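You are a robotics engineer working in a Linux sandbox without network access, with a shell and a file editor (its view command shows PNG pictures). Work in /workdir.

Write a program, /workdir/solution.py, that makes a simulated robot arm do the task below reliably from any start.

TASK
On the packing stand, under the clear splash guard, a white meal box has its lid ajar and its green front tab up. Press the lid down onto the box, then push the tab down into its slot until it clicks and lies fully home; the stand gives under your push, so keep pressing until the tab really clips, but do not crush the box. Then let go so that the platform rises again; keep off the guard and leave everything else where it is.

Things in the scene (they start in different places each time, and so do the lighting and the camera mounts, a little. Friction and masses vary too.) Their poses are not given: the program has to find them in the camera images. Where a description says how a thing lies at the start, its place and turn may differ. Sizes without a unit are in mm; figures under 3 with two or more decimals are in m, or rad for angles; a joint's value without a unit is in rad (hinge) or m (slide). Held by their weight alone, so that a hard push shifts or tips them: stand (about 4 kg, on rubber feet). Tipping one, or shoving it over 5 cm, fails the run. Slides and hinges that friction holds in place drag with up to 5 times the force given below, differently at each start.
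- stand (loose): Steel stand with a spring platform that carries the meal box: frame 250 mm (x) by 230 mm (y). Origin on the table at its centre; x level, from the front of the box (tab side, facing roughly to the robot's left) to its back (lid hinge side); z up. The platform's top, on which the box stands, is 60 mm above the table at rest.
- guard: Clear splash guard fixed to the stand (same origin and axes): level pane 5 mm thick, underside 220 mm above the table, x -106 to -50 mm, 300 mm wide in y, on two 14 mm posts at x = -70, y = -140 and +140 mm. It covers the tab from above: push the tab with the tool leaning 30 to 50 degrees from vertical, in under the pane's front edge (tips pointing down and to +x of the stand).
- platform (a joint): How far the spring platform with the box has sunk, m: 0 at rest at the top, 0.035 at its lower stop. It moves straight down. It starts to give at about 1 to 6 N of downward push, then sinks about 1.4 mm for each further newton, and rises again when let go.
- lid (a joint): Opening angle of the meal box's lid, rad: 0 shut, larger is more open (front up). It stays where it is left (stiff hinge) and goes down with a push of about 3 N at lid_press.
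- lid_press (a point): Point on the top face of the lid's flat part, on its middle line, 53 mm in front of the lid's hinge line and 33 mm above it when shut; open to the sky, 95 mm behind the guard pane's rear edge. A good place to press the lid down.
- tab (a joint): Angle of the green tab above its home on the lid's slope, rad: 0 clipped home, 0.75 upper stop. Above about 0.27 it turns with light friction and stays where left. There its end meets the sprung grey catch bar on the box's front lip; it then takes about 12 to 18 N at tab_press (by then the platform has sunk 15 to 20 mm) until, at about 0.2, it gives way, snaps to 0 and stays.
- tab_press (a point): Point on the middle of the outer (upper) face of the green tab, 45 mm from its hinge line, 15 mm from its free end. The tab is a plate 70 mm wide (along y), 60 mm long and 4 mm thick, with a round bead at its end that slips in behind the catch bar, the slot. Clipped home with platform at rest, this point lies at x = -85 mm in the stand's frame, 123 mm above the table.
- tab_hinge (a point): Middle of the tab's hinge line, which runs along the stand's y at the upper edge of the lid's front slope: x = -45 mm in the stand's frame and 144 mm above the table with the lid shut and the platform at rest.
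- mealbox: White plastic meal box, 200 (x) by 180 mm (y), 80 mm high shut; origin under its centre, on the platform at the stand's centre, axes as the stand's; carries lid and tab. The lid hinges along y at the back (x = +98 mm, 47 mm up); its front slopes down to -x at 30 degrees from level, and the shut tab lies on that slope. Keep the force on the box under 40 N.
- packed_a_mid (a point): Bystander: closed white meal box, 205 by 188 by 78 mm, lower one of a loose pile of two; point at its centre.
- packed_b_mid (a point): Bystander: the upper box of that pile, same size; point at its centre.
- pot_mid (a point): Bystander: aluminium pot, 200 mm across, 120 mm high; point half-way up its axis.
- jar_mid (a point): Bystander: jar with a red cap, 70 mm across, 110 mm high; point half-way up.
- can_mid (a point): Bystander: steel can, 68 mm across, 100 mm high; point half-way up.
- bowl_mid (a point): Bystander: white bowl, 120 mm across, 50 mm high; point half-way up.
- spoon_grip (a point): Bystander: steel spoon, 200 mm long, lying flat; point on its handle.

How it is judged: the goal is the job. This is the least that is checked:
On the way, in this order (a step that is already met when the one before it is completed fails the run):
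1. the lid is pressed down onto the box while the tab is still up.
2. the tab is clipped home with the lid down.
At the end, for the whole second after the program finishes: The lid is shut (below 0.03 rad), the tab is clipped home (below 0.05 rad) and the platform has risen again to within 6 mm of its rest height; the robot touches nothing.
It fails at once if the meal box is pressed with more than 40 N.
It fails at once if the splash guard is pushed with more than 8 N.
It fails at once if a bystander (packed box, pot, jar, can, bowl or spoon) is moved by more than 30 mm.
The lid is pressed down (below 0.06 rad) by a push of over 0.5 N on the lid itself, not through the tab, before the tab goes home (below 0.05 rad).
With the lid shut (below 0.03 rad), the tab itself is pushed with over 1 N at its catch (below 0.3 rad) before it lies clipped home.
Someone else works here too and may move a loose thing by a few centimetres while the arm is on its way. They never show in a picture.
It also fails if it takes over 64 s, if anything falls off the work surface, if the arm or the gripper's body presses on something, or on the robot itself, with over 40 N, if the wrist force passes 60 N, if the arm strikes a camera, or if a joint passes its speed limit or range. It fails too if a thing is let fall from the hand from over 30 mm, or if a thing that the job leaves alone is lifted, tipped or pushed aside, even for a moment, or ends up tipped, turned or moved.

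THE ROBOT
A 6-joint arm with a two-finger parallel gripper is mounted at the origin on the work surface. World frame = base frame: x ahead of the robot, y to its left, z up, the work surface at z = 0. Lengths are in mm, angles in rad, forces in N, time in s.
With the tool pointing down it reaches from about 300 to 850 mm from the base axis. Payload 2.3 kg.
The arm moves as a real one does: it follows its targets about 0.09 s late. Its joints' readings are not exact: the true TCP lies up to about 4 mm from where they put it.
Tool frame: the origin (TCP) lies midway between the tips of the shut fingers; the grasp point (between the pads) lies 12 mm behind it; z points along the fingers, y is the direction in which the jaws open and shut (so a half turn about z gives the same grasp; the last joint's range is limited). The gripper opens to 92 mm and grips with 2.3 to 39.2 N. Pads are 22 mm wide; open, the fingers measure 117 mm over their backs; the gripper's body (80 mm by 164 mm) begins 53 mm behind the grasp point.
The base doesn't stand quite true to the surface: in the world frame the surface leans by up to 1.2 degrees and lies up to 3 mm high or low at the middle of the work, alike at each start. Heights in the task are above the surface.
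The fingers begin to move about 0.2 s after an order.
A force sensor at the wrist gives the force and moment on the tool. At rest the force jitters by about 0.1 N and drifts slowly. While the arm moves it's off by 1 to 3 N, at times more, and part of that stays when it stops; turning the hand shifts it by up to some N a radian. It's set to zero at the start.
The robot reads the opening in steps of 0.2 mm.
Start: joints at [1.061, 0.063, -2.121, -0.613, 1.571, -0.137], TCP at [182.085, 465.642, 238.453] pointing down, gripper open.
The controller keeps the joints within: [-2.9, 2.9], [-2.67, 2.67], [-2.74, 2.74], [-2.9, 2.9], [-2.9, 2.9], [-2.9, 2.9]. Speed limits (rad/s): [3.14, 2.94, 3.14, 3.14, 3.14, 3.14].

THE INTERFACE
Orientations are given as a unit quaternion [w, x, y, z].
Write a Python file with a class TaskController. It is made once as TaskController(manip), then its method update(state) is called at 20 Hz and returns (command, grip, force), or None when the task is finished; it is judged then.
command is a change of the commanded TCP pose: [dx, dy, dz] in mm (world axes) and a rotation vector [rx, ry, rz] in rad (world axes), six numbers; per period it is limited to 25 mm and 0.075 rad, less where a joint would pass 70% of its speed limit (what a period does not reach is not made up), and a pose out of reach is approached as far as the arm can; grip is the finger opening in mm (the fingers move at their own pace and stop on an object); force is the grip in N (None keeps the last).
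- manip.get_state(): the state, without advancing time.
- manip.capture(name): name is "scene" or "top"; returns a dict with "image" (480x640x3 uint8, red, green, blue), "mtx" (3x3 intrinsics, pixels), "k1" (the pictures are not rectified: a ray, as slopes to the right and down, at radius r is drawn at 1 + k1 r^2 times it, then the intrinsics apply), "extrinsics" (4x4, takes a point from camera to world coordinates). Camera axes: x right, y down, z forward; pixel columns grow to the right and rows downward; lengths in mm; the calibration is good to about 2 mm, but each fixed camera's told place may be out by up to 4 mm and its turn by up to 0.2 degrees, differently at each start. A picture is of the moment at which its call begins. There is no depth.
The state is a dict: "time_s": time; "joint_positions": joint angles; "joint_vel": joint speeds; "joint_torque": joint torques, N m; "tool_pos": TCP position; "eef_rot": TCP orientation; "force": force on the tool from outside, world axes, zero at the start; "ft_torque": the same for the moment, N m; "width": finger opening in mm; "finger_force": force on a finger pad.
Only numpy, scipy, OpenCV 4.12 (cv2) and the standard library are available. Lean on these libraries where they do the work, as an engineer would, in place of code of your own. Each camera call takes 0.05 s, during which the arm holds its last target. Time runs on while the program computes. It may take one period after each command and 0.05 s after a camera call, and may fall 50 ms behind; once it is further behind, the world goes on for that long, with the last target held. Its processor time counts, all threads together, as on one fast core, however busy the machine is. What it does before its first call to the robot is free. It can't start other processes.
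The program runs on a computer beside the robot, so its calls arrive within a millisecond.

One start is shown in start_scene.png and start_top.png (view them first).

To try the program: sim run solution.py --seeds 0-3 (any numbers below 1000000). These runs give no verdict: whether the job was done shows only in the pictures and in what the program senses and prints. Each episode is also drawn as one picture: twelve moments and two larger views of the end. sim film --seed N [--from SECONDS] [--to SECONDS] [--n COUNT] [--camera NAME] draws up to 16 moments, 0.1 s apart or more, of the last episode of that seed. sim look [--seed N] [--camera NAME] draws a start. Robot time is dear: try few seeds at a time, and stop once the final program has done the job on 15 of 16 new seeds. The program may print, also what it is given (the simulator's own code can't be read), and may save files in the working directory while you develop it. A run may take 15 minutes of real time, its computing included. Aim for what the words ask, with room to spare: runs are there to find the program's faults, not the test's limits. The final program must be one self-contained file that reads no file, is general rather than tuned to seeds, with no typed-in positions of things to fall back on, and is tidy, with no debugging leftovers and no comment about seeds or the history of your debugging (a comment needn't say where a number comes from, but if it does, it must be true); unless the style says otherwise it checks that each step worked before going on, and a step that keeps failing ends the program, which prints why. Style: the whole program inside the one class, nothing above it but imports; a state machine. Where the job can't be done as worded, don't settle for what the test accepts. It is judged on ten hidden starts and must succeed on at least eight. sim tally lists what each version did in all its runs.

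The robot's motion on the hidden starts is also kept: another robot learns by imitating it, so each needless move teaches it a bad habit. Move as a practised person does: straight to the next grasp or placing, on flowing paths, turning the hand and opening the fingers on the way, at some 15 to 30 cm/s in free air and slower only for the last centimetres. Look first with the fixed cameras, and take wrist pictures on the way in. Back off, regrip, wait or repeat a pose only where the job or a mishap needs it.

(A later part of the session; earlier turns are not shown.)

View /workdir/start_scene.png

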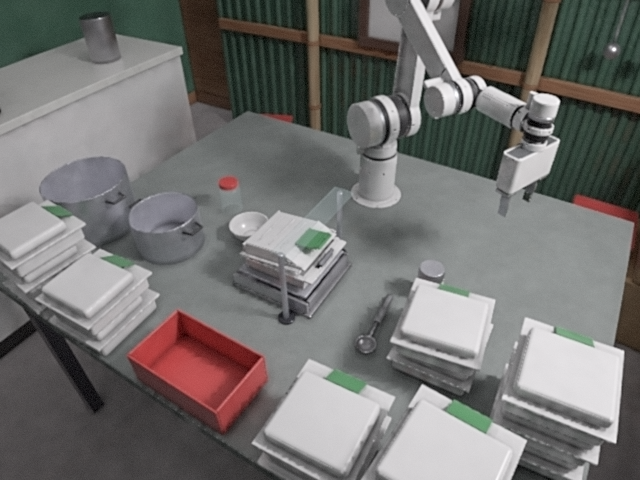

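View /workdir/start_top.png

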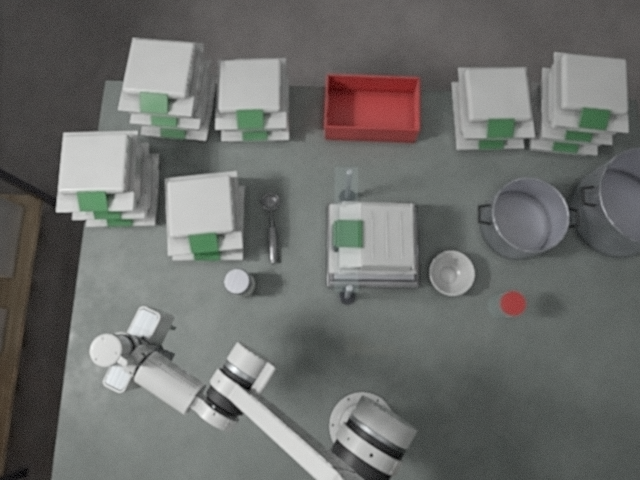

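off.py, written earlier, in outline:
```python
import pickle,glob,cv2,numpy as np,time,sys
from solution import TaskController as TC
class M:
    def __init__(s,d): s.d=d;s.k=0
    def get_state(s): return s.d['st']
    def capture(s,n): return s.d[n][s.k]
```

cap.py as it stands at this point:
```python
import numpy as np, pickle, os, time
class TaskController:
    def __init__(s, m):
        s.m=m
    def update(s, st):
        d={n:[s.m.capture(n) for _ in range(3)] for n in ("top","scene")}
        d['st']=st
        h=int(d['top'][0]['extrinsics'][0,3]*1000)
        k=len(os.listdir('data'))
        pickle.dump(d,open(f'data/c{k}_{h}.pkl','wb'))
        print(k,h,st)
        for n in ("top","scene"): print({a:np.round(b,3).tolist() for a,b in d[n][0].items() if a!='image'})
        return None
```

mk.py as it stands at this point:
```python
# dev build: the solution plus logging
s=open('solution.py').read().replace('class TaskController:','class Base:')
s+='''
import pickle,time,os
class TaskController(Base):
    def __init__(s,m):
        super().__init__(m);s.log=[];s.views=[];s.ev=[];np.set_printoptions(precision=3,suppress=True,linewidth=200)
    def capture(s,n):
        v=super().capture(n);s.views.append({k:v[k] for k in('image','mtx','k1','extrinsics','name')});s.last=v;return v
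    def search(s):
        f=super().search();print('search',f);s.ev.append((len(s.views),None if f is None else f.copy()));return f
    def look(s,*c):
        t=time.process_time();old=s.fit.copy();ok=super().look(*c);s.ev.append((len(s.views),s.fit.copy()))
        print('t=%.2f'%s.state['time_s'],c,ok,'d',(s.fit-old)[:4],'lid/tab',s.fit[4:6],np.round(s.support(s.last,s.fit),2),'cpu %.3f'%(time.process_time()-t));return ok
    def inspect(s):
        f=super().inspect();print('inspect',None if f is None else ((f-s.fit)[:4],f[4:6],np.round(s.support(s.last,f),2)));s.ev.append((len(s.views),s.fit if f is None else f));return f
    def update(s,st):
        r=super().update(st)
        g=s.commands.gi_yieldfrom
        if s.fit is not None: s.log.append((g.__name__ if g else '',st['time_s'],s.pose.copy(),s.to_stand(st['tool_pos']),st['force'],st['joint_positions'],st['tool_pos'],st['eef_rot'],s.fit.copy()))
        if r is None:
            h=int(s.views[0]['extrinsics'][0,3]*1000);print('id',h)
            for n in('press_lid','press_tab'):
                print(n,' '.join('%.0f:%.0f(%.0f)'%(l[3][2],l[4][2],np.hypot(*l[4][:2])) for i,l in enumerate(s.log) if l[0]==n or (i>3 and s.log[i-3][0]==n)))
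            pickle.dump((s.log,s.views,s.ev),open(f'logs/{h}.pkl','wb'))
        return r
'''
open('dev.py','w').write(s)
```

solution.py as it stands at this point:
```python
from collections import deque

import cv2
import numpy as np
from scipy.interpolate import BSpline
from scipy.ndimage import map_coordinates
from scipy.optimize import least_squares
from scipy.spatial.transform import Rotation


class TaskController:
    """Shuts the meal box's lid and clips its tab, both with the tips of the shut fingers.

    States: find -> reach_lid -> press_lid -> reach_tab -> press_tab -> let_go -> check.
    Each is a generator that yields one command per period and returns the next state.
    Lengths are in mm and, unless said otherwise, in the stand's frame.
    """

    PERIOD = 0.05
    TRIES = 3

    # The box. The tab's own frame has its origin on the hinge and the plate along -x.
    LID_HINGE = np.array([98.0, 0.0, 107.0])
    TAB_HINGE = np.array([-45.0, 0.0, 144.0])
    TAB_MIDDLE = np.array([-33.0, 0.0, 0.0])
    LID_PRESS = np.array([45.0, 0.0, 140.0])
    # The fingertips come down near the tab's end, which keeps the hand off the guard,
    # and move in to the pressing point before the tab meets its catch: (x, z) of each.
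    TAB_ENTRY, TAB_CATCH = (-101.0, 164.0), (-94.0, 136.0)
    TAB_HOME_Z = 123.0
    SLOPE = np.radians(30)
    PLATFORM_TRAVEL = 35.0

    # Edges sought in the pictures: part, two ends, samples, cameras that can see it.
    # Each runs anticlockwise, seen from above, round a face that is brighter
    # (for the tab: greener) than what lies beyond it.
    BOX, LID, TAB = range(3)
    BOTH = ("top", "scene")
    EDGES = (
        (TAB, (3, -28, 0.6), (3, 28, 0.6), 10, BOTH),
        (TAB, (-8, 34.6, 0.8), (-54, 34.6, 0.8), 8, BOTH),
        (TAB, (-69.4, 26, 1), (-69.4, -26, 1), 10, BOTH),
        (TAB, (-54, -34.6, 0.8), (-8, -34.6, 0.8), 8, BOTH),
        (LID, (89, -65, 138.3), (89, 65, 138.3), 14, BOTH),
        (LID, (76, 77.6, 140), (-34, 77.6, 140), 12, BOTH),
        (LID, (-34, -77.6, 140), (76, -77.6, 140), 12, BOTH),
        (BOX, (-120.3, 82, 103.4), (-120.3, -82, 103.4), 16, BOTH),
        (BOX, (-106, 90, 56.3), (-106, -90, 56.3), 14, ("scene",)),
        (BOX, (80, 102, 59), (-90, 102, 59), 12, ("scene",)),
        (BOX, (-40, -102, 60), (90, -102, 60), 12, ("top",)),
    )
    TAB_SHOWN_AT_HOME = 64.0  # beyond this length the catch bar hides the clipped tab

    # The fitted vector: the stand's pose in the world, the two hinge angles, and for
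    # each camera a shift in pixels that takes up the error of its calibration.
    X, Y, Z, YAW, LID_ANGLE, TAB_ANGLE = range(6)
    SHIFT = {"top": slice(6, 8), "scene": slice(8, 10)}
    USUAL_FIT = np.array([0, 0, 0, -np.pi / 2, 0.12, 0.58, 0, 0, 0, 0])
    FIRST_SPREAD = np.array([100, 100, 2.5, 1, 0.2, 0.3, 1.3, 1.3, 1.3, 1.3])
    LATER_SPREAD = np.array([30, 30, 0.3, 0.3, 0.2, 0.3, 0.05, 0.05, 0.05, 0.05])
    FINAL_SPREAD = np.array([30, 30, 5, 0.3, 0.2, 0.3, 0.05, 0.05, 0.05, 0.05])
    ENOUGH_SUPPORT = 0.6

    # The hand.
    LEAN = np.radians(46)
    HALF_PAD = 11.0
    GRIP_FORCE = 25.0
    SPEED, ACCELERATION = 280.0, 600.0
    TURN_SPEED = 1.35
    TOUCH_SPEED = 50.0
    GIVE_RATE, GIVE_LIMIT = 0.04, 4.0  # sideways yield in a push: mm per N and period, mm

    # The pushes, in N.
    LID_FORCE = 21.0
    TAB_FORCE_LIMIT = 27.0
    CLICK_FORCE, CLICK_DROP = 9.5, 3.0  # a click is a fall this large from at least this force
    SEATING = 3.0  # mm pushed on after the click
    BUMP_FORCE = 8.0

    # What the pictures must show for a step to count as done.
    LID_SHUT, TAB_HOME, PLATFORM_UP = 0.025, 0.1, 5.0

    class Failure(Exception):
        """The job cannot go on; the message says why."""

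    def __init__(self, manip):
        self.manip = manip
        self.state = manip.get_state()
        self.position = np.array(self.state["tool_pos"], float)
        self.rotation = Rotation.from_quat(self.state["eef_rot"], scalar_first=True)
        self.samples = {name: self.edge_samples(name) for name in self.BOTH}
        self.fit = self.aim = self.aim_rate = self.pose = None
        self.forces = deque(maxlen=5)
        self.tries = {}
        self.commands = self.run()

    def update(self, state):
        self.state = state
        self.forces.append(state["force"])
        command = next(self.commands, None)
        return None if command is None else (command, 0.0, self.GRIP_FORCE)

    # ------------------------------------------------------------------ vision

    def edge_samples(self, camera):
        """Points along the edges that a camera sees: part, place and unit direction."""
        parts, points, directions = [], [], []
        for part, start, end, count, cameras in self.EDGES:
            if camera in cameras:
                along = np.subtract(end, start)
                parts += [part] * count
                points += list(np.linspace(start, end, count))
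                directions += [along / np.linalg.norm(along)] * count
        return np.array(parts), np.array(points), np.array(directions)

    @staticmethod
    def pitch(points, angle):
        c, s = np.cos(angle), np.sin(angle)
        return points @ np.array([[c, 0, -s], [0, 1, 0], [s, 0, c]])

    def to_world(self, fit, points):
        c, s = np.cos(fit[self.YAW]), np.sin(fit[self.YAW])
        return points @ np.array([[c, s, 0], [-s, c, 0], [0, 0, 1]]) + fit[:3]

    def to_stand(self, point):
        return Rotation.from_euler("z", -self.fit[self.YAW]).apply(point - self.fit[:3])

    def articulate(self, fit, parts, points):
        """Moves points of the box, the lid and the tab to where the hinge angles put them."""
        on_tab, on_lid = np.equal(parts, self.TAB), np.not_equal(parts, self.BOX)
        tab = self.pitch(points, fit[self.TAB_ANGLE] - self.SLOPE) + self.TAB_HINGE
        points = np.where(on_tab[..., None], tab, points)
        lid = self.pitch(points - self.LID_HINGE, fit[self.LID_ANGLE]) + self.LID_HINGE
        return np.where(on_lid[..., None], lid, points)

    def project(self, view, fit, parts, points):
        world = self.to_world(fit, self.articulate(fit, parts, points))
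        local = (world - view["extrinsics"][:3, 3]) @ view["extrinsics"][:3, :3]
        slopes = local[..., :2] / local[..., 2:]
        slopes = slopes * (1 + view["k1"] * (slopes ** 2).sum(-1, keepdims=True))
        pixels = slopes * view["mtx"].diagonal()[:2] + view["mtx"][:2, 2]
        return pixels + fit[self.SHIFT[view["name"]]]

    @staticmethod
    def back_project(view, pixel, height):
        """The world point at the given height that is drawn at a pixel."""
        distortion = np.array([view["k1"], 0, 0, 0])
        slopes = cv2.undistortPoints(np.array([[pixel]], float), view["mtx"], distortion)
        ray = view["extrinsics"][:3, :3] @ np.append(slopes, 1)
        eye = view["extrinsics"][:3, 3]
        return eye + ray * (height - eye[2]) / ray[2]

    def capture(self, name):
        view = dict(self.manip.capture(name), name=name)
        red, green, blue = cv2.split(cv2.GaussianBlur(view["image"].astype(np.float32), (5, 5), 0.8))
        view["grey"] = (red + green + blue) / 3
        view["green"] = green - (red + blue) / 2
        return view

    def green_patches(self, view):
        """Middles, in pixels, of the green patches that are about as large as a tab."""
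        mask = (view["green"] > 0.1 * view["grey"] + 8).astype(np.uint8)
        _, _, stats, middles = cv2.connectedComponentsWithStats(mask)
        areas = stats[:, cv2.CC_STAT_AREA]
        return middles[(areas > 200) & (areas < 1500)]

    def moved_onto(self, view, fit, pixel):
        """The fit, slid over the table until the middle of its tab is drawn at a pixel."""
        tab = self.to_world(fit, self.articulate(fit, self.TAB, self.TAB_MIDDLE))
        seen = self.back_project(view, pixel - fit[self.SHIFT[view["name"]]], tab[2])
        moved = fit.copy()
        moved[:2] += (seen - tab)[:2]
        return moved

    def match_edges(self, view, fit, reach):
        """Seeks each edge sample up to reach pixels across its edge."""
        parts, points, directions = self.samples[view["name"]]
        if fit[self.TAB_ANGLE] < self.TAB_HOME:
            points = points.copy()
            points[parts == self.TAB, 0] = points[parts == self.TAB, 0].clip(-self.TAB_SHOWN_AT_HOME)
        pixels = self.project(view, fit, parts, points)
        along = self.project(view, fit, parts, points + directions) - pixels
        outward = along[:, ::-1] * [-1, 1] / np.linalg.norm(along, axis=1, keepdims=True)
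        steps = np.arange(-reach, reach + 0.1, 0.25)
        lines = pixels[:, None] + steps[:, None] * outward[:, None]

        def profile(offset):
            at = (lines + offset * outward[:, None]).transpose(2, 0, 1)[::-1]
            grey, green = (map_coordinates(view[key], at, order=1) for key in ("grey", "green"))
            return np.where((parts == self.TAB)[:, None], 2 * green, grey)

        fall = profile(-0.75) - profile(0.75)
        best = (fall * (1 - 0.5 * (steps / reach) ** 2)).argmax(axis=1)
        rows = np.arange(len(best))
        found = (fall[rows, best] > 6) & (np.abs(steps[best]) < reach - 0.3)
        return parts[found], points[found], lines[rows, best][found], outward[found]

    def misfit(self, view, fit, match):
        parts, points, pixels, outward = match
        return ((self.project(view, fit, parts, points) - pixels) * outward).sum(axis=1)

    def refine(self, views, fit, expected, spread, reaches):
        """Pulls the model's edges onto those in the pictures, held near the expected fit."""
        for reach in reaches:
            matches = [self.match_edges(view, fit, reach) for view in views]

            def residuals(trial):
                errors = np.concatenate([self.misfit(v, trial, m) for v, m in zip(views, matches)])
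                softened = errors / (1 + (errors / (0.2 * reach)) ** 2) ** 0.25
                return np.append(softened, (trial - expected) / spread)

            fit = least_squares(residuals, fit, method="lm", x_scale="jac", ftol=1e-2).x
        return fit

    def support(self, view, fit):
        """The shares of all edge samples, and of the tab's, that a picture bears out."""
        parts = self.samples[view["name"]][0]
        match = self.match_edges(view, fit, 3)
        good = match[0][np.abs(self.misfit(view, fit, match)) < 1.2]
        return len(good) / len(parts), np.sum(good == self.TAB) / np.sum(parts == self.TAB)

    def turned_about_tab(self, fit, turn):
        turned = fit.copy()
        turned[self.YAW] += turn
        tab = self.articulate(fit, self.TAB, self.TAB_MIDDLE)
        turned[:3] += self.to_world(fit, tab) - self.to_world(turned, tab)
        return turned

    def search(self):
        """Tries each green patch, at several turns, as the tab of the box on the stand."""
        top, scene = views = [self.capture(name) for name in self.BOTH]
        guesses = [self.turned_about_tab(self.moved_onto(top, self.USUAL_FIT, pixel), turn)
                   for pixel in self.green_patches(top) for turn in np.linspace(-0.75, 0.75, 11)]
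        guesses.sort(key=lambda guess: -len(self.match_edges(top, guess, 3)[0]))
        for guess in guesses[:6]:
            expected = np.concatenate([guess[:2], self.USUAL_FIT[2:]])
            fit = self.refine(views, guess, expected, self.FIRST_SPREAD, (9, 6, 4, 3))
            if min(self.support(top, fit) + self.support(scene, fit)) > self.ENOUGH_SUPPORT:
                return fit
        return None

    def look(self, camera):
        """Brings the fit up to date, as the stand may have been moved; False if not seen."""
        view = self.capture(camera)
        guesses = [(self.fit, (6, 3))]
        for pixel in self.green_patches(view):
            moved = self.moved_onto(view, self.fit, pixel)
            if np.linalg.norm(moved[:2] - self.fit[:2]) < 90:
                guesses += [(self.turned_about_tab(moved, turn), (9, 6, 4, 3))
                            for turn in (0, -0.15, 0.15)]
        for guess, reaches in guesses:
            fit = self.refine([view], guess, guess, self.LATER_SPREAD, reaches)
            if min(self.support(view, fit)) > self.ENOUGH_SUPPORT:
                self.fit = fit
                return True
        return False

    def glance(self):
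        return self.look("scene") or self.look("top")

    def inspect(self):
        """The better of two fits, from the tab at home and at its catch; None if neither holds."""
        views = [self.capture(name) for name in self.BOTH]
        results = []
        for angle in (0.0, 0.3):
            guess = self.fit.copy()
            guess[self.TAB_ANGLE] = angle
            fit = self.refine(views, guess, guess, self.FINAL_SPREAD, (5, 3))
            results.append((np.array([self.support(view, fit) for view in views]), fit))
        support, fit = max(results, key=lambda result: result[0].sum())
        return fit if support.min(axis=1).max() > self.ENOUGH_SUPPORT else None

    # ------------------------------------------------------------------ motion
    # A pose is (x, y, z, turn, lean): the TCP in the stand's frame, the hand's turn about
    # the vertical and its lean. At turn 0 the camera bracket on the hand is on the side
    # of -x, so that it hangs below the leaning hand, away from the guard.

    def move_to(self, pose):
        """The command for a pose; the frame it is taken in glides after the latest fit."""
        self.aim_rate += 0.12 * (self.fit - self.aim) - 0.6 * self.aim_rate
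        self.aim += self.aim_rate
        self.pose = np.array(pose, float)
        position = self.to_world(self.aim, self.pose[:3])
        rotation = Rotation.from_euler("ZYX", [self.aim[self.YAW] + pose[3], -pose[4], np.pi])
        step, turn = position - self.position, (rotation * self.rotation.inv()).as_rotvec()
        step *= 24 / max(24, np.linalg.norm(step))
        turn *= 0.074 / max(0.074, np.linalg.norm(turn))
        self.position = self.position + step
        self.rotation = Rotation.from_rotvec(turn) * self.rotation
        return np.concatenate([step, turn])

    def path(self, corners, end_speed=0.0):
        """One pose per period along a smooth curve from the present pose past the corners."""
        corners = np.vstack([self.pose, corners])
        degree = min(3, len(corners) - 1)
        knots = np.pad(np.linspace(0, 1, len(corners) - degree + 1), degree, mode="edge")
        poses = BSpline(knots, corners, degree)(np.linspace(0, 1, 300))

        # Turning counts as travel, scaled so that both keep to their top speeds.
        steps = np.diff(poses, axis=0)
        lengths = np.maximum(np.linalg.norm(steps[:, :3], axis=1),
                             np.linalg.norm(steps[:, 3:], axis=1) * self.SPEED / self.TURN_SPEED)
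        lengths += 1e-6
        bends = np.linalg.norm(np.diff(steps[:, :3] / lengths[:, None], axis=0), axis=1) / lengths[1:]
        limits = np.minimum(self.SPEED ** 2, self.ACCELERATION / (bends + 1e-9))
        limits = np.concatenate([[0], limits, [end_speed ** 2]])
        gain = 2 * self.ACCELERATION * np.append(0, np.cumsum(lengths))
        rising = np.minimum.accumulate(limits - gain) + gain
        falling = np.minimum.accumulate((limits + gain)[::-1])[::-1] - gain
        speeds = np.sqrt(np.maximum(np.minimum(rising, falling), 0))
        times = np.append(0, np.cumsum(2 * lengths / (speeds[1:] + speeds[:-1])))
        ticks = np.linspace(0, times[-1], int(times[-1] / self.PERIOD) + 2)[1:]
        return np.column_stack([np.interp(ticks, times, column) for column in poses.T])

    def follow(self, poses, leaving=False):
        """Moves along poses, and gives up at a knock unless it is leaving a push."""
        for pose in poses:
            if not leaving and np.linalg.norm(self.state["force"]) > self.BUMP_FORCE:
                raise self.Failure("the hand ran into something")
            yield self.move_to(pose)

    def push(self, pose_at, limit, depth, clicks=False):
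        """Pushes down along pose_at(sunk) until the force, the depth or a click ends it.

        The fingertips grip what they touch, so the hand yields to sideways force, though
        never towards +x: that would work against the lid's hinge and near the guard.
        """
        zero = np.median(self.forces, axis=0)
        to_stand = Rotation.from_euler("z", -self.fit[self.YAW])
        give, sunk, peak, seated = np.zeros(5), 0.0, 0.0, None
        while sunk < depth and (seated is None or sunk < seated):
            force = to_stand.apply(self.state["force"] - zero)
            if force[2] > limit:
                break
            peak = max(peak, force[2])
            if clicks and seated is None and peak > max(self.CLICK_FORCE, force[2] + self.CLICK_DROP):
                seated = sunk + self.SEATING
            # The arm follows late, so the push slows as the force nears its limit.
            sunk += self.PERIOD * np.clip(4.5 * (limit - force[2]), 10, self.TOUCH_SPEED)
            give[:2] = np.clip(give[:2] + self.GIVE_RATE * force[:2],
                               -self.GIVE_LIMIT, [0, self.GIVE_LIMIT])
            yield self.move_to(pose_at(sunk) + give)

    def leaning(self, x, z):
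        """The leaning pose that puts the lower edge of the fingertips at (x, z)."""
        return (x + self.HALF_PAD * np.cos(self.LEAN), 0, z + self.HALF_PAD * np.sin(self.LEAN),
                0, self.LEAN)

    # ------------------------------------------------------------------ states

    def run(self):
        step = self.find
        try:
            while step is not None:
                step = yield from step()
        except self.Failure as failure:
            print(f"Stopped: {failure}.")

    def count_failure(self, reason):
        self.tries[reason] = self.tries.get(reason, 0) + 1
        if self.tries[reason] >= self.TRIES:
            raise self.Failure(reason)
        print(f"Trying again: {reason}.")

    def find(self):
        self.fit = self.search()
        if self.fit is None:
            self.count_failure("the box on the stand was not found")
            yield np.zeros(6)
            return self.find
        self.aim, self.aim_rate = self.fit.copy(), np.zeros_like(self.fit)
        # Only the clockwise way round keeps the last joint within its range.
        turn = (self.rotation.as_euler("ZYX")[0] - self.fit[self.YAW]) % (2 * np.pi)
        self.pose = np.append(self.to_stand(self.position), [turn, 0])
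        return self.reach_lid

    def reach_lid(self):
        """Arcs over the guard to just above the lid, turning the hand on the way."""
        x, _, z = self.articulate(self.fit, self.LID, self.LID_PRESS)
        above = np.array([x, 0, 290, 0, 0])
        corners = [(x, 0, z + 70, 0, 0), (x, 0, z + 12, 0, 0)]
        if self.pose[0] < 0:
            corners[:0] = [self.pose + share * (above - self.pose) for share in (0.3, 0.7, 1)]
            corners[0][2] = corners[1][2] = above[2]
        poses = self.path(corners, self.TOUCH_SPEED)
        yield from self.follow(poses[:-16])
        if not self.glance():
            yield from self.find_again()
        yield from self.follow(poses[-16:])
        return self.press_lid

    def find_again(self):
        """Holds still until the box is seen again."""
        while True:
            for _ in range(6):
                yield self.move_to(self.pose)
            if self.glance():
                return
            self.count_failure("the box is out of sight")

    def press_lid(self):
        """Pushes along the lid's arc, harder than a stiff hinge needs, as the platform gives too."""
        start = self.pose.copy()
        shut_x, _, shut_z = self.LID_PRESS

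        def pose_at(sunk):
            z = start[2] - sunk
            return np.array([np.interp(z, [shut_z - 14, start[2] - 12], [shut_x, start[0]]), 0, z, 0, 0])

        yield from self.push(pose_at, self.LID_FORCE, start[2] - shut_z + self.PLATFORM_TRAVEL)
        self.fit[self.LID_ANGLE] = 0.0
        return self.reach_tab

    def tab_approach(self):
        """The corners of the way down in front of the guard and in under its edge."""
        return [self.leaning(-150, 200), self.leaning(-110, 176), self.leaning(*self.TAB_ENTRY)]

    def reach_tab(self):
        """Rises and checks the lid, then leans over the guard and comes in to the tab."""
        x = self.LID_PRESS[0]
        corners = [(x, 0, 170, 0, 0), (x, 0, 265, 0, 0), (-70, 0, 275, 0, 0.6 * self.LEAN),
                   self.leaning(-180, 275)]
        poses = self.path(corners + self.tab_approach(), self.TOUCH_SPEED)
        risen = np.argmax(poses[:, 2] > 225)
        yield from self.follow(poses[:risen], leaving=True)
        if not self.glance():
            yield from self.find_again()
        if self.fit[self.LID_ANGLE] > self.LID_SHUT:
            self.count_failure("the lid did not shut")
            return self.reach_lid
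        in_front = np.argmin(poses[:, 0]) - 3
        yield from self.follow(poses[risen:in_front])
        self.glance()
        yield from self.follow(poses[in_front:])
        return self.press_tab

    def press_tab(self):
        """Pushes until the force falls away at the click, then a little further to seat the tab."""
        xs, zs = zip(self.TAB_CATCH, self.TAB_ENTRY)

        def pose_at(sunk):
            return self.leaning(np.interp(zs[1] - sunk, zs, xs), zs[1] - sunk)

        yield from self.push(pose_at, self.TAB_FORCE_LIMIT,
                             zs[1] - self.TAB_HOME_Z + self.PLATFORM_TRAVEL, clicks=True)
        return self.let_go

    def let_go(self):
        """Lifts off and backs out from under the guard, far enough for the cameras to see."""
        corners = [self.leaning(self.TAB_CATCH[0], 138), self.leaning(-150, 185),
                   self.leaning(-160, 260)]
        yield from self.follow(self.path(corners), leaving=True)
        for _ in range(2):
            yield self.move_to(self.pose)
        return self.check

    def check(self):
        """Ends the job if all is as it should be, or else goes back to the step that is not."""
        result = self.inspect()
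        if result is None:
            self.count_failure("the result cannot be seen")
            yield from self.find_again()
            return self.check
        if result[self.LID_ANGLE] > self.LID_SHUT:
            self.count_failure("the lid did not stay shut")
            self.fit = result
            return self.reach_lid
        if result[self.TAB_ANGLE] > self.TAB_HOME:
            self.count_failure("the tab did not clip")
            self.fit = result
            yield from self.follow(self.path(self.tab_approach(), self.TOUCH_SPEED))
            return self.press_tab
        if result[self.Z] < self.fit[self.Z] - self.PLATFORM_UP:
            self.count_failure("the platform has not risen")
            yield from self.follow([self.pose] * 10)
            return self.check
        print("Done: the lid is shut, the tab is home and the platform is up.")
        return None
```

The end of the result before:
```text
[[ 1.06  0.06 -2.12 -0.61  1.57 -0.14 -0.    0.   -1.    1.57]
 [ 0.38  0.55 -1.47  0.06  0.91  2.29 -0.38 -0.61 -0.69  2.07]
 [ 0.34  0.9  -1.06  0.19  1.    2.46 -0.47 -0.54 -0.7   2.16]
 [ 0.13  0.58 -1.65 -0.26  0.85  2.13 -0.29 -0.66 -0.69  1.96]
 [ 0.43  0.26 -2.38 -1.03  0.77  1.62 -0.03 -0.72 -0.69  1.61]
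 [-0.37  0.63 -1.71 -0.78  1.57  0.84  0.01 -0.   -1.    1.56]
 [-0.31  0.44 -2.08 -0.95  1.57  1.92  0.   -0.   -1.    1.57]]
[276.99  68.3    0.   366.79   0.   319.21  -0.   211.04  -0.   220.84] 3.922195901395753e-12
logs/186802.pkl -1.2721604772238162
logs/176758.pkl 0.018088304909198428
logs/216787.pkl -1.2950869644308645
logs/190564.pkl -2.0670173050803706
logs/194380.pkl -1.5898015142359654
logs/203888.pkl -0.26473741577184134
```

```bash
cd /workdir; cat > reach.py <<'E'
import numpy as np
from scipy.spatial.transform import Rotation as Ro
np.set_printoptions(precision=2,suppress=True,linewidth=200)
def ext(S,pose):
    p=Ro.from_euler('z',S[2]).apply(pose[:3])+[S[0],S[1],0];z=Ro.from_euler('ZYX',[S[2]+pose[3],-pose[4],np.pi]).apply([0,0,1])
    w=p-220.84*z;q1=np.arctan2(w[1],w[0])-np.arcsin(68.3/np.hypot(*w[:2]));R=Ro.from_euler('z',-q1);w=R.apply(w);z=R.apply(z)
    c=np.arctan2(-z[2],z[0]);return np.hypot(w[0]-211.04*np.sin(c),w[2]-277-211.04*np.cos(c))
if __name__=="__main__":
  for S in[(604,89,-1.947),(576,-67,-2.224),(625,95,-1.95),(600,0,-2.25),(625,0,-2.25),(625,95,-2.25)]:
    print(S)
    for lean,turn in((46,0),(40,0),(35,0),(46,10),(46,20),(40,10),(20,0)):
        print('  ',lean,turn,[round(ext(S,[x,0,z,np.radians(turn),np.radians(lean)])) for x,z in((-150,265),(-130,245),(-135,200),(-94,172),(-87,140),(-87,100))])
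E
python3 reach.py; for s in 10 11 12 13; do :; done; sed -i "s/^        print(k,h,st)/        print(h)/; /for n in (\"top\",\"scene\"): print/d; s/range(3)/range(2)/; s/data\/c{k}/data\/d{k}/" cap.py; sim run cap.py --seeds 10-41 | grep -c ran
```

```text
(604, 89, -1.947)
   46 0 [689, 666, 655, 615, 601, 594]
   40 0 [666, 643, 631, 591, 578, 570]
   35 0 [647, 624, 612, 573, 560, 552]
   46 10 [657, 633, 622, 581, 568, 561]
   46 20 [618, 594, 584, 543, 530, 524]
   40 10 [637, 613, 602, 562, 548, 541]
   20 0 [593, 571, 559, 522, 509, 502]
(576, -67, -2.224)
   46 0 [667, 644, 632, 591, 577, 568]
   40 0 [643, 620, 608, 567, 553, 545]
   35 0 [624, 601, 588, 548, 534, 526]
   46 10 [635, 611, 600, 557, 544, 536]
   46 20 [598, 573, 563, 520, 506, 500]
   40 10 [615, 591, 579, 537, 524, 516]
   20 0 [569, 546, 533, 496, 482, 474]
(625, 95, -1.95)
   46 0 [710, 687, 676, 636, 623, 616]
   40 0 [686, 663, 652, 613, 600, 592]
   35 0 [667, 645, 633, 594, 581, 574]
   46 10 [677, 653, 643, 602, 589, 583]
   46 20 [639, 615, 605, 564, 552, 546]
   40 10 [657, 634, 623, 583, 570, 563]
   20 0 [613, 592, 580, 544, 531, 524]
(600, 0, -2.25)
   46 0 [717, 693, 682, 639, 625, 617]
   40 0 [691, 667, 656, 614, 599, 591]
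   35 0 [670, 646, 635, 593, 579, 570]
   46 10 [688, 664, 653, 610, 596, 588]
   46 20 [654, 629, 619, 575, 561, 554]
   40 10 [665, 641, 630, 587, 573, 565]
   20 0 [609, 586, 574, 534, 520, 512]
(625, 0, -2.25)
   46 0 [739, 715, 704, 662, 649, 641]
   40 0 [713, 689, 678, 637, 623, 615]
   35 0 [692, 669, 657, 616, 602, 594]
   46 10 [710, 686, 676, 633, 619, 612]
   46 20 [675, 651, 641, 598, 584, 578]
   40 10 [687, 663, 653, 610, 596, 589]
   20 0 [631, 608, 597, 557, 544, 536]
(625, 95, -2.25)
   46 0 [775, 751, 741, 697, 683, 675]
   40 0 [748, 724, 713, 670, 656, 648]
   35 0 [725, 701, 690, 647, 633, 625]
   46 10 [751, 726, 716, 672, 658, 650]
   46 20 [720, 695, 686, 641, 627, 620]
   40 10 [726, 701, 691, 647, 633, 625]
   20 0 [659, 635, 624, 582, 568, 561]
32
```

```bash
cd /workdir; cat > all.py <<'E'
from off import *
from reach import ext
for f in sorted(glob.glob('data/*.pkl')):
    d=pickle.load(open(f,'rb'));t=TC(M(d));t0=time.process_time();fit=t.search();t1=time.process_time()-t0
    if fit is None: print(f,'none');continue
    vs=[t.capture(n) for n in t.BOTH];t.fit=fit.copy();t.manip.k=1;ok=t.look('scene');d1=t.fit-fit;t.fit=fit.copy();ok2=t.look('top');d2=t.fit-fit
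    print(f[5:-4].ljust(11),fit[:6],np.array([t.support(v,fit) for v in vs]).ravel().round(2),round(t1,2),ok,d1[[0,1,3,4]],ok2,d2[[0,1,3,4]],round(ext(fit[[0,1,3]],[-135,0,200,0,.8])))
E
python3 all.py
```

```text
c0_187387   [566.69 -58.73   0.76  -1.77   0.12   0.59] [1.   1.   0.94 1.  ] 0.29 True [-0.2  -0.05  0.   -0.  ] True [ 0.25 -0.22 -0.01 -0.  ] 496
c1_189626   [ 611.62 -106.88    0.48   -1.8     0.08    0.61] [1.   1.   0.91 1.  ] 0.24 True [-0.01  0.05  0.   -0.  ] True [ 0.1  -0.04 -0.    0.  ] 524
c2_191330   [599.63  90.98  -1.03  -1.52   0.09   0.55] [1.   1.   0.89 1.  ] 0.25 True [ 0.08 -0.02 -0.   -0.  ] True [ 0.2   0.13 -0.    0.  ] 526
c3_216787   [565.23 -86.79  -0.11  -1.86   0.13   0.52] [1.   1.   0.93 1.  ] 0.19 True [ 0.11  0.14 -0.    0.  ] True [ 0.31 -0.66 -0.   -0.02] 511
c4_186802   [542.87  26.84  -0.11  -1.73   0.14   0.57] [0.96 1.   1.   1.  ] 0.25 True [ 0.12  0.26 -0.    0.  ] True [ 0.41 -0.38 -0.01 -0.01] 512
c5_194380   [ 624.21 -132.02    0.53   -1.21    0.11    0.61] [0.98 1.   0.88 1.  ] 0.19 True [ 0.37  0.38 -0.    0.  ] True [ 0.32 -0.39 -0.   -0.01] 330
c6_176758   [603.98  89.01   0.04  -1.95   0.1    0.62] [0.94 1.   0.98 1.  ] 0.42 True [-0.02  0.07 -0.    0.  ] True [ 0.33 -0.27 -0.   -0.01] 655
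c7_207802   [ 515.65 -104.65    1.57   -1.5     0.1     0.63] [1.   1.   0.88 1.  ] 0.33 True [ 0.23  0.18 -0.    0.  ] True [ 0.43 -0.53 -0.   -0.01] 335
d10_186648  [ 561.42 -136.76   -1.25   -2.18    0.1     0.48] [0.92 1.   0.99 1.  ] 0.33 True [ 0.16  0.2  -0.    0.  ] True [ 0.07 -0.1   0.    0.  ] 588
d11_202996  [454.06  68.82   0.37  -1.67   0.1    0.63] [0.88 1.   0.9  1.  ] 0.23 True [ 0.15  0.02 -0.    0.  ] True [ 0.35 -0.21 -0.01 -0.01] 457
d12_219867  [507.76 -91.58   0.4   -1.7    0.1    0.44] [0.92 1.   0.97 1.  ] 0.2 True [-0.07 -0.   -0.   -0.  ] True [-0.03  0.39  0.    0.01] 406
d13_195923  [560.15  53.93  -1.17  -1.62   0.1    0.53] [0.97 1.   0.86 1.  ] 0.31 True [0.42 0.47 0.   0.01] True [ 0.42 -0.45 -0.01 -0.03] 507
d14_178630  [535.34   7.19  -2.59  -1.76   0.12   0.54] [1.   1.   0.96 1.  ] 0.25 True [ 0.13  0.07 -0.    0.  ] True [ 0.07 -0.39 -0.   -0.01] 503
d15_219081  [456.98 -10.52   0.11  -1.75   0.09   0.53] [0.91 1.   0.91 1.  ] 0.22 True [-0.17  0.11 -0.01  0.  ] True [ 0.19 -0.02 -0.    0.  ] 430
d16_220755  [491.04  35.22  -0.22  -1.36   0.13   0.44] [0.92 1.   0.95 1.  ] 0.49 True [-0.   -0.02 -0.01 -0.  ] True [-0.21  1.01  0.    0.03] 360
d17_189703  [574.56  39.27   0.93  -1.42   0.1    0.57] [0.96 1.   1.   1.  ] 0.24 True [-0.38 -0.26  0.   -0.01] True [-0.6   1.43 -0.    0.04] 439
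d18_211119  [572.35 181.12   1.96  -1.7    0.11   0.58] [1.   1.   0.97 1.  ] 0.28 True [-0.07 -0.07 -0.   -0.  ] True [-0.02  0.47  0.    0.02] 624
d19_216921  [516.16 135.62   1.76  -1.61   0.11   0.56] [1.   1.   0.99 1.  ] 0.3 True [-0.06 -0.23 -0.   -0.  ] True [ 0.25  0.54 -0.    0.01] 529
d20_186770  [507.89 -67.06   0.14  -1.5    0.12   0.63] [0.96 1.   0.86 1.  ] 0.32 True [ 0.11  0.42 -0.01 -0.  ] True [ 0.3  -0.33 -0.   -0.  ] 350
d21_186325  [485.94  32.42  -0.8   -1.74   0.12   0.56] [1.   1.   0.97 1.  ] 0.25 True [ 0.34  0.2  -0.    0.  ] True [ 0.22 -0.36 -0.   -0.01] 476
d22_197509  [551.2   49.35  -0.77  -1.7    0.09   0.42] [1.   1.   0.92 1.  ] 0.3 True [-0.06 -0.02  0.   -0.  ] True [ 0.4  -0.14 -0.01 -0.01] 522
d23_186761  [ 489.52 -116.27   -0.41   -2.14    0.12    0.52] [1.   1.   0.84 1.  ] 0.22 True [ 0.23  0.27 -0.01  0.  ] True [ 0.17 -0.85 -0.   -0.02] 515
d24_217056  [634.89 -58.91  -1.03  -1.43   0.1    0.43] [0.99 1.   0.92 1.  ] 0.25 True [0.05 0.1  0.   0.  ] True [ 0.09 -0.1  -0.   -0.  ] 436
d25_181608  [593.29 -50.86  -0.62  -1.25   0.15   0.62] [0.99 1.   0.99 1.  ] 0.23 True [-0.22 -0.02 -0.   -0.  ] True [-0.08  0.08 -0.    0.01] 341
d26_188724  [550.18 -15.78  -0.61  -1.83   0.13   0.55] [0.97 1.   0.94 1.  ] 0.22 True [ 0.16  0.21 -0.    0.  ] True [ 0.26 -0.47 -0.   -0.01] 522
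d27_212948  [484.16   3.93  -1.26  -1.69   0.13   0.46] [1.   1.   0.97 1.  ] 0.39 True [ 0.34  0.48 -0.01  0.01] True [ 0.62 -0.58 -0.   -0.02] 440
d28_181565  [588.83  38.65   1.26  -1.09   0.1    0.56] [1.   1.   0.91 1.  ] 0.25 True [-0.35 -0.23 -0.   -0.01] True [ 0.21  0.17 -0.    0.  ] 336
d29_204707  [533.26 -48.23   0.79  -1.73   0.13   0.63] [1.   1.   0.93 1.  ] 0.27 True [-0.15  0.1   0.   -0.  ] True [ 0.39 -0.49 -0.   -0.02] 461
d30_208288  [588.68   4.44  -0.33  -1.1    0.13   0.62] [0.98 1.   0.81 1.  ] 0.21 True [ 0.25  0.3  -0.01  0.  ] True [ 0.11 -0.15  0.   -0.01] 319
d31_209247  [483.27 -43.06   0.69  -2.31   0.12   0.48] [0.85 1.   0.92 1.  ] 0.32 True [-0.04  0.04 -0.    0.  ] True [-0.05 -0.27 -0.   -0.01] 575
d32_205360  [ 570.11 -185.77    1.89   -1.54    0.12    0.43] [0.96 1.   0.99 1.  ] 0.24 True [-0.   -0.06 -0.   -0.  ] True [-0.38  0.95  0.    0.02] 366
d33_207422  [556.49  63.04   0.97  -1.81   0.09   0.62] [1.   1.   0.99 1.  ] 0.35 True [-0.15  0.08 -0.   -0.  ] True [ 0.24  0.5  -0.    0.02] 567
d34_188677  [ 484.24 -183.94    0.26   -1.96    0.1     0.51] [0.91 1.   0.96 1.  ] 0.25 True [ 0.03  0.04  0.   -0.  ] True [ 0.08 -0.19 -0.   -0.  ] 433
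d35_219000  [608.8  -90.51   0.54  -2.07   0.11   0.51] [0.88 1.   1.   1.  ] 0.36 True [-0.12 -0.03 -0.   -0.  ] True [-0.1   0.51  0.    0.02] 613
d36_192033  [583.17  52.4    0.06  -1.97   0.11   0.61] [0.94 1.   0.97 1.  ] 0.35 True [ 0.07  0.08 -0.    0.  ] True [ 0.28 -0.76 -0.01 -0.02] 624
d37_190496  [591.22   0.81   1.13  -1.56   0.15   0.4 ] [1.   1.   0.81 1.  ] 0.26 True [-0.85 -0.58 -0.   -0.01] True [-0.44  1.23  0.    0.03] 477
d38_197471  [584.78  69.51  -0.25  -0.89   0.13   0.41] [1.   1.   0.93 1.  ] 0.22 True [ 0.65  0.79 -0.01  0.01] True [ 0.23  0.48 -0.    0.01] 289
d39_185463  [494.33  88.56   2.34  -1.34   0.12   0.48] [0.98 1.   0.91 1.  ] 0.22 True [-0.2   0.   -0.01 -0.  ] True [0.26 0.28 0.   0.01] 397
d8_199700   [571.85  28.31   0.25  -2.23   0.1    0.47] [0.92 1.   0.99 1.  ] 0.24 True [-0.06  0.07 -0.   -0.  ] True [0.04 0.04 0.   0.  ] 662
d9_214615   [531.3   72.71   1.63  -1.42   0.12   0.52] [0.98 1.   0.99 1.  ] 0.22 True [-0.62 -0.21  0.   -0.01] True [-0.32  0.76  0.    0.02] 433
```

```bash
cd /workdir; cat > reach2.py <<'E'
import numpy as np,pickle,glob
from scipy.spatial.transform import Rotation as Ro
np.set_printoptions(precision=2,suppress=True,linewidth=200)
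def ik(S,x,zz,lean,roll):
    p=Ro.from_euler('z',S[2]).apply([x,0,zz])+[S[0],S[1],0];M=(Ro.from_euler('ZXY',[S[2],roll,-lean])*Ro.from_euler('x',np.pi)).as_matrix()
    w=p-220.84*M[:,2];q1=np.arctan2(w[1],w[0])-np.arcsin(68.3/np.hypot(*w[:2]));R=Ro.from_euler('z',-q1);w=R.apply(w);z=R.apply(M[:,2]);X=R.apply(M[:,0])
    c=np.arctan2(-z[2],z[0]);u=np.array([np.sin(c),0,np.cos(c)]);j=w-211.04*u
    return np.array([np.hypot(j[0],j[2]-277),j[0],j[2],np.arctan2(X@np.cross(z,u),X@u)%6.283,q1])
for S in[(604,89,-1.947),(572,28,-2.23),(483,-43,-2.31),(572,181,-1.7),(625,95,-2.25),(492,-2,-1.16),(585,70,-.89),(589,4,-1.1),(460,0,-1.1),(460,0,-.85),(460,150,-1.0),(460,-180,-.85)]:
    print(S)
    for r in(-20,0,20): print('  ',r,ik(S,-93,172,.785,np.radians(r)),ik(S,-87,100,.785,np.radians(r)))
E
python3 reach2.py; sim look --seed 38 | tail -2;  python3 - <<'E'
import pickle,cv2,numpy as np
ims=[pickle.load(open(f'/workdir/data/{n}.pkl','rb'))['top'][0]['image'][40:400,40:600,::-1] for n in('d18_211119','d19_216921','d38_197471','d39_185463','d11_202996','d8_199700')]
cv2.imwrite('/workdir/z.png',np.vstack([np.hstack(ims[:3]),np.hstack(ims[3:])]))
E
```

View /workdir/z.png

```text
(604, 89, -1.947)
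   -20 [674.17 647.71 464.04   2.27   0.3 ] [653.45 643.3  391.76   2.26   0.29]
   0 [609.91 586.54 444.23   2.46   0.34] [589.48 581.83 371.68   2.46   0.34]
   20 [552.41 536.27 409.56   2.66   0.39] [534.59 531.25 336.61   2.65   0.39]
(572, 28, -2.23)
   -20 [668.6  640.19 469.85   2.38   0.16] [646.64 635.28 397.68   2.37   0.15]
   0 [614.61 587.87 456.31   2.6    0.21] [592.41 582.67 383.96   2.6    0.21]
   20 [569.07 547.71 431.48   2.84   0.27] [548.35 542.2  358.89   2.84   0.26]
(483, -43, -2.31)
   -20 [579.34 546.62 468.96   2.36   0.05] [554.8  541.72 396.74   2.35   0.05]
   0 [524.72 493.64 454.91   2.59   0.11] [499.67 488.41 382.48   2.58   0.1 ]
   20 [478.48 453.38 429.94   2.83   0.17] [454.93 447.8  357.23   2.82   0.17]
(572, 181, -1.7)
   -20 [647.85 621.26 460.71   2.22   0.48] [627.03 617.07 388.35   2.21   0.48]
   0 [579.56 556.82 437.76   2.4    0.52] [559.31 552.33 365.08   2.39   0.52]
   20 [517.61 503.21 398.27   2.57   0.57] [500.75 498.43 325.1    2.57   0.56]
(625, 95, -2.25)
   -20 [740.36 714.15 472.27   2.43   0.22] [719.65 709.03 400.15   2.43   0.22]
   0 [691.65 666.62 461.39   2.67   0.27] [670.7  661.25 389.15   2.67   0.27]
   20 [652.26 631.53 440.15   2.92   0.33] [632.45 625.91 367.74   2.92   0.32]
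(492, -2, -1.16)
   -20 [319.58 301.02 384.34   1.52   0.38] [301.51 299.7  309.99   1.51   0.36]
   0 [240.94 237.07 320.01   1.52   0.37] [238.68 236.55 245.19   1.5    0.36]
   20 [202.65 198.98 238.63   1.51   0.37] [229.15 199.35 164.     1.49   0.35]
(585, 70, -0.89)
   -20 [347.43 341.67 339.99   1.23   0.44] [342.37 342.17 265.53   1.21   0.43]
   0 [294.03 294.02 274.73   1.2    0.42] [305.12 295.4  200.61   1.19   0.4 ]
   20 [278.56 268.46 202.67   1.22   0.38] [308.06 270.32 129.25   1.2    0.37]
(589, 4, -1.1)
   -20 [379.36 369.73 361.92   1.37   0.33] [369.6  369.45 287.66   1.36   0.32]
   0 [314.54 314.   295.54   1.35   0.31] [319.46 314.56 221.27   1.33   0.3 ]
   20 [289.27 283.19 217.96   1.35   0.3 ] [313.85 284.37 144.21   1.34   0.28]
(460, 0, -1.1)
   -20 [277.47 257.92 379.29   1.49   0.41] [258.15 256.66 304.66   1.47   0.4 ]
   0 [199.14 195.69 313.87   1.47   0.4 ] [199.07 195.37 238.8    1.45   0.39]
   20 [165.55 159.53 232.79   1.47   0.39] [199.52 160.16 158.01   1.45   0.38]
(460, 0, -0.85)
   -20 [191.87 185.92 324.4    1.13   0.41] [188.82 186.73 249.     1.11   0.4 ]
   0 [144.73 143.65 259.33   1.09   0.37] [172.43 145.61 184.63   1.07   0.35]
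   20 [148.94 121.45 190.8    1.1    0.3 ] [202.22 123.89 117.18   1.08   0.29]
(460, 150, -1.0)
   -20 [367.03 342.07 410.02   1.71   0.68] [344.96 339.83 336.24   1.7    0.67]
   0 [281.41 270.68 353.94   1.74   0.69] [268.85 268.84 279.38   1.73   0.68]
   20 [221.85 221.84 274.7    1.76   0.71] [233.92 220.77 199.69   1.74   0.7 ]
(460, -180, -0.85)
   -20 [153.   143.26 223.28   0.44  -0.08] [195.16 147.68 149.42   0.43  -0.09]
   0 [147.08 122.96 196.3    0.49  -0.21] [199.51 127.54 123.57   0.48  -0.22]
   20 [156.99 106.69 161.84   0.57  -0.38] [217.91 111.43  89.73   0.56  -0.39]
picture: /workdir/pics/look_1.png
```

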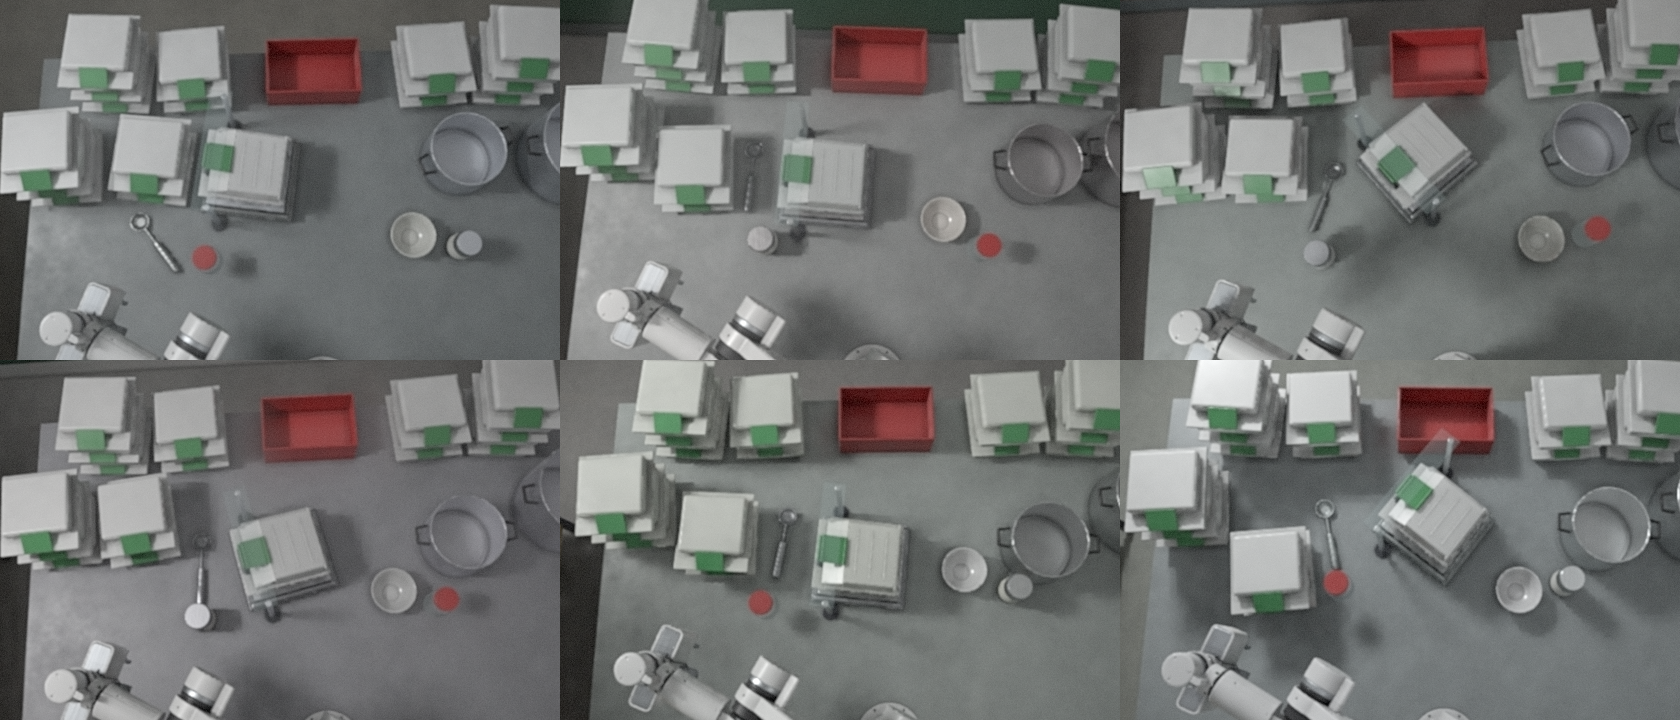

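```bash
cd /workdir; cat > probe.py <<'E'
E
python3 - <<'E'
s=open('solution.py').read().replace('class TaskController:','class Base:')
s+='''
class TaskController(Base):
    def creep(s,p0,d,n):
        yield from s.follow([s.pose]*6,True)
        z=s.state['force'].copy()
        for i in range(n):
            if np.linalg.norm(s.state['force']-z)>1.8: break
            yield s.move_to(np.array(p0)+np.array(d)*i)
        print(np.round(p0,2),'stop at',s.to_stand(s.state['tool_pos']).round(1),(s.state['force']-z).round(1),i==n-1)
        yield from s.follow(s.path([p0]),True)
    def check(s):
        for z,L in((190,46),(168,46),(152,46),(144,46),(138,40)):
            p=(-100-max(0,z-160)*.6,0,z,0,np.radians(L))
            yield from s.follow(s.path([(-130,0,z+10,0,p[4]),p]),True)
            yield from s.creep(p,(.6,0,0,0,0),70)
        yield from s.follow(s.path([(-160,0,190,0,.8),(-180,0,290,0,.4),(-60,0,290,0,0),(0,0,290,0,0),(0,0,185,0,0)]),True)
        yield from s.creep((0,0,185,0,0),(0,0,-.6,0,0),65)
'''
open('probe.py','w').write(s)
E
sim run probe.py --seeds 6; python3 - <<'E'
import pickle,glob,numpy as np
for f in glob.glob('/workdir/logs/*.pkl')+glob.glob('/workdir/old/*.pkl'):
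    log,views,_=pickle.load(open(f,'rb'));o=[];m=-1e9
    for i,l in enumerate(log):
        if (l[0]=='press_tab' or log[i-2][0]=='press_tab') and l[3][2]<134:
            r=l[4][2]+.55*l[3][2];m=max(m,r);o.append('%.0f:%.1f'%(l[3][2],m-r))
        elif o: print(f[-10:],*o[:32]);o=[];m=-1e9
v=pickle.load(open('/workdir/logs/190564.pkl','rb'))[1]
for k in(0,-2):
    im=v[k]['image'].astype(float);g=im[...,1]-(im[...,0]+im[...,2])/2;print(g[225:270:3,310:370:3].round().astype(int)[::2], im[240,335])
E
```

```text
seed 6: ran (38.95 s)
  peaks (forces smoothed over 0.04 s; joint_speed as a share of its limit): {'wrist_N': 21.22, 'joint_speed': 0.43}
  printed:
    [-118.     0.   190.     0.     0.8] stop at [-91.6   0.  190.2] [ 0.7  1.5 -0.8] False
    [-104.8    0.   168.     0.     0.8] stop at [-7.180e+01  1.000e-01  1.682e+02] [0.9 3.8 0. ] False
    [-100.     0.   152.     0.     0.8] stop at [-6.440e+01  1.000e-01  1.522e+02] [ 2.2  8.1 -1.4] False
    [-100.     0.   144.     0.     0.8] stop at [-62.8  -0.  144.1] [ 0.8  3.  -1.7] False
    [-100.     0.   138.     0.     0.7] stop at [-70.1   0.  138.2] [ 1.2  4.  -1.3] False
    [  0   0 185   0   0] stop at [-2.000e-01  1.000e-01  1.477e+02] [-0.2  0.2 -0.6] True
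seed 6 drawn, picture: /workdir/pics/film_54_6.png
1 run
186802.pkl 132:0.0 130:0.0 128:0.0 126:1.1 123:0.8 121:0.2 119:2.1 116:14.9 114:7.7 112:5.9 110:6.5
176758.pkl 132:0.0 130:0.2 128:0.0 125:0.0 123:0.8 121:1.8 118:16.7 116:5.5 114:4.0 112:5.4
216787.pkl 132:0.0 130:0.0 128:0.3 126:0.5 123:0.5 121:1.6 119:8.5 117:2.1 114:5.6 112:7.7
190564.pkl 133:0.0 131:0.2 128:0.8 126:2.9 123:5.2 121:7.5 119:6.2 116:5.0 114:5.7 112:5.4 110:5.2 108:5.0 106:5.3 104:5.4 103:4.8 102:5.1 102:4.4 101:4.6 101:4.7
194380.pkl 132:0.0 130:0.0 127:0.0 125:0.0 123:0.6 121:0.2 119:0.1 117:0.1 115:1.7 114:1.4 113:2.1 112:3.5 110:13.7 108:8.5 106:8.6 104:8.0
203888.pkl 132:0.0 130:1.7 127:1.3 125:0.7 123:1.2 121:0.6 119:0.2 117:0.2 114:0.9 113:1.1 111:2.5 109:4.8 107:18.4 106:10.5 104:7.0 102:7.7
216787.pkl 133:0.0 130:0.1 128:0.0 126:0.3 125:0.6 123:1.0 122:2.3 120:8.0 119:2.7 117:5.6 115:7.5
216787.pkl 132:0.0 130:0.0 128:0.0 125:0.0 123:0.0 121:0.2 119:0.1 117:0.0 115:0.3 114:0.0 113:0.4 112:0.9 111:0.6 110:0.2 110:0.3 109:0.4 108:0.3 108:0.2 107:0.3 107:0.1 106:0.0 106:0.0 105:0.0 105:0.0 104:0.0 104:0.2 103:0.0 103:0.2
216787.pkl 132:0.0 130:0.0 127:0.0 125:0.0 123:0.4 121:0.3 119:0.1 117:0.0 115:0.2 114:0.0 112:0.2 111:0.3 110:0.0 110:0.0 109:0.3 108:0.0 108:0.2 107:0.5 107:0.5 106:0.4 106:0.5 106:0.2 105:0.0 104:0.0 104:0.0 103:0.0 103:0.0 102:0.1
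194380.pkl 133:0.0 130:0.0 128:0.0 126:0.0 124:0.0 123:0.5 122:0.2 121:0.0 120:0.0 120:0.5 119:0.5 118:0.4 118:0.7 117:0.5 117:0.0 116:0.8 115:0.6 115:0.3 115:0.5 114:0.5 114:1.0 113:0.9 113:1.2 112:2.2 112:3.9 110:16.4 109:11.5 108:9.5 106:7.7
187387.pkl 132:0.0 130:0.0
187387.pkl 132:0.0 130:0.0 128:0.4 126:0.1 124:0.1 122:0.0 120:0.0 119:0.8 118:1.7 117:7.2 116:0.0 114:12.5 112:12.5 111:11.9
207802.pkl 134:0.0 131:0.0 129:0.0 127:0.3 125:0.3 123:0.0 122:0.0 121:0.6 120:0.4 119:0.7 118:1.0 117:2.1 116:10.3 115:6.8 113:7.2 111:7.2
[[ 1  3  5  5  8 11 16 22 26 30 32 32 34 25  9  4  4  4  4  4]
 [ 0  1  4  8 20 27 28 30 32 33 33 34 34 32 22  8  4  4  4  4]
 [ 0 -1  0  2 10 24 28 30 30 32 32 33 32 32 32 22  8  4  4  4]
 [ 0  0  0  1  3 11 24 28 30 31 32 33 32 32 28 24 12  5  4  4]
 [ 1  1  0  0  1  3 14 24 26 26 24 19 15 11  8  6  6  5  4  4]
 [ 1  1  0  0 -1  1  2  4  6  7  8  6  6  7  6  6  5  6  4  4]
 [ 1  2  2  1  0  0  2  4  5  4  6  6  6  6  6  6  6  6  5  4]
 [ 1  2  1  0  1  0  0  3  4  5  6  6  6  5  6  5  6  6  4  4]] [105. 142. 116.]
[[ 1  3  4  4  4  5  6  7 10 14 18 22 16  6  4  4  4  4  4  4]
 [ 0  0  3  4  6 12 16 18 20 21 20 20 22 15  6  4  4  4  4  4]
 [ 1  0  0  1  7 18 21 19 20 21 20 20 21 22 13  6  4  4  4  4]
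 [ 0  0  0  1  2  7 18 20 20 20 20 20 18 20 19 11  4  4  4  4]
 [ 2  0  0 -1  0  2 12 21 22 20 20 18 16 12  8  6  6  5  4  4]
 [ 1  1  2 -1  0  1  2  9 16 14 10  6  6  4  4  5  6  5  5  4]
 [ 2  2  2  0  0  0  2  4  4  6  5  4  4  5  4  4  4  5  4  4]
 [ 2  2  2  2  0  0  0  2  4  4  4  4  4  5  5  5  5  6  5  5]] [162. 184. 167.]
```

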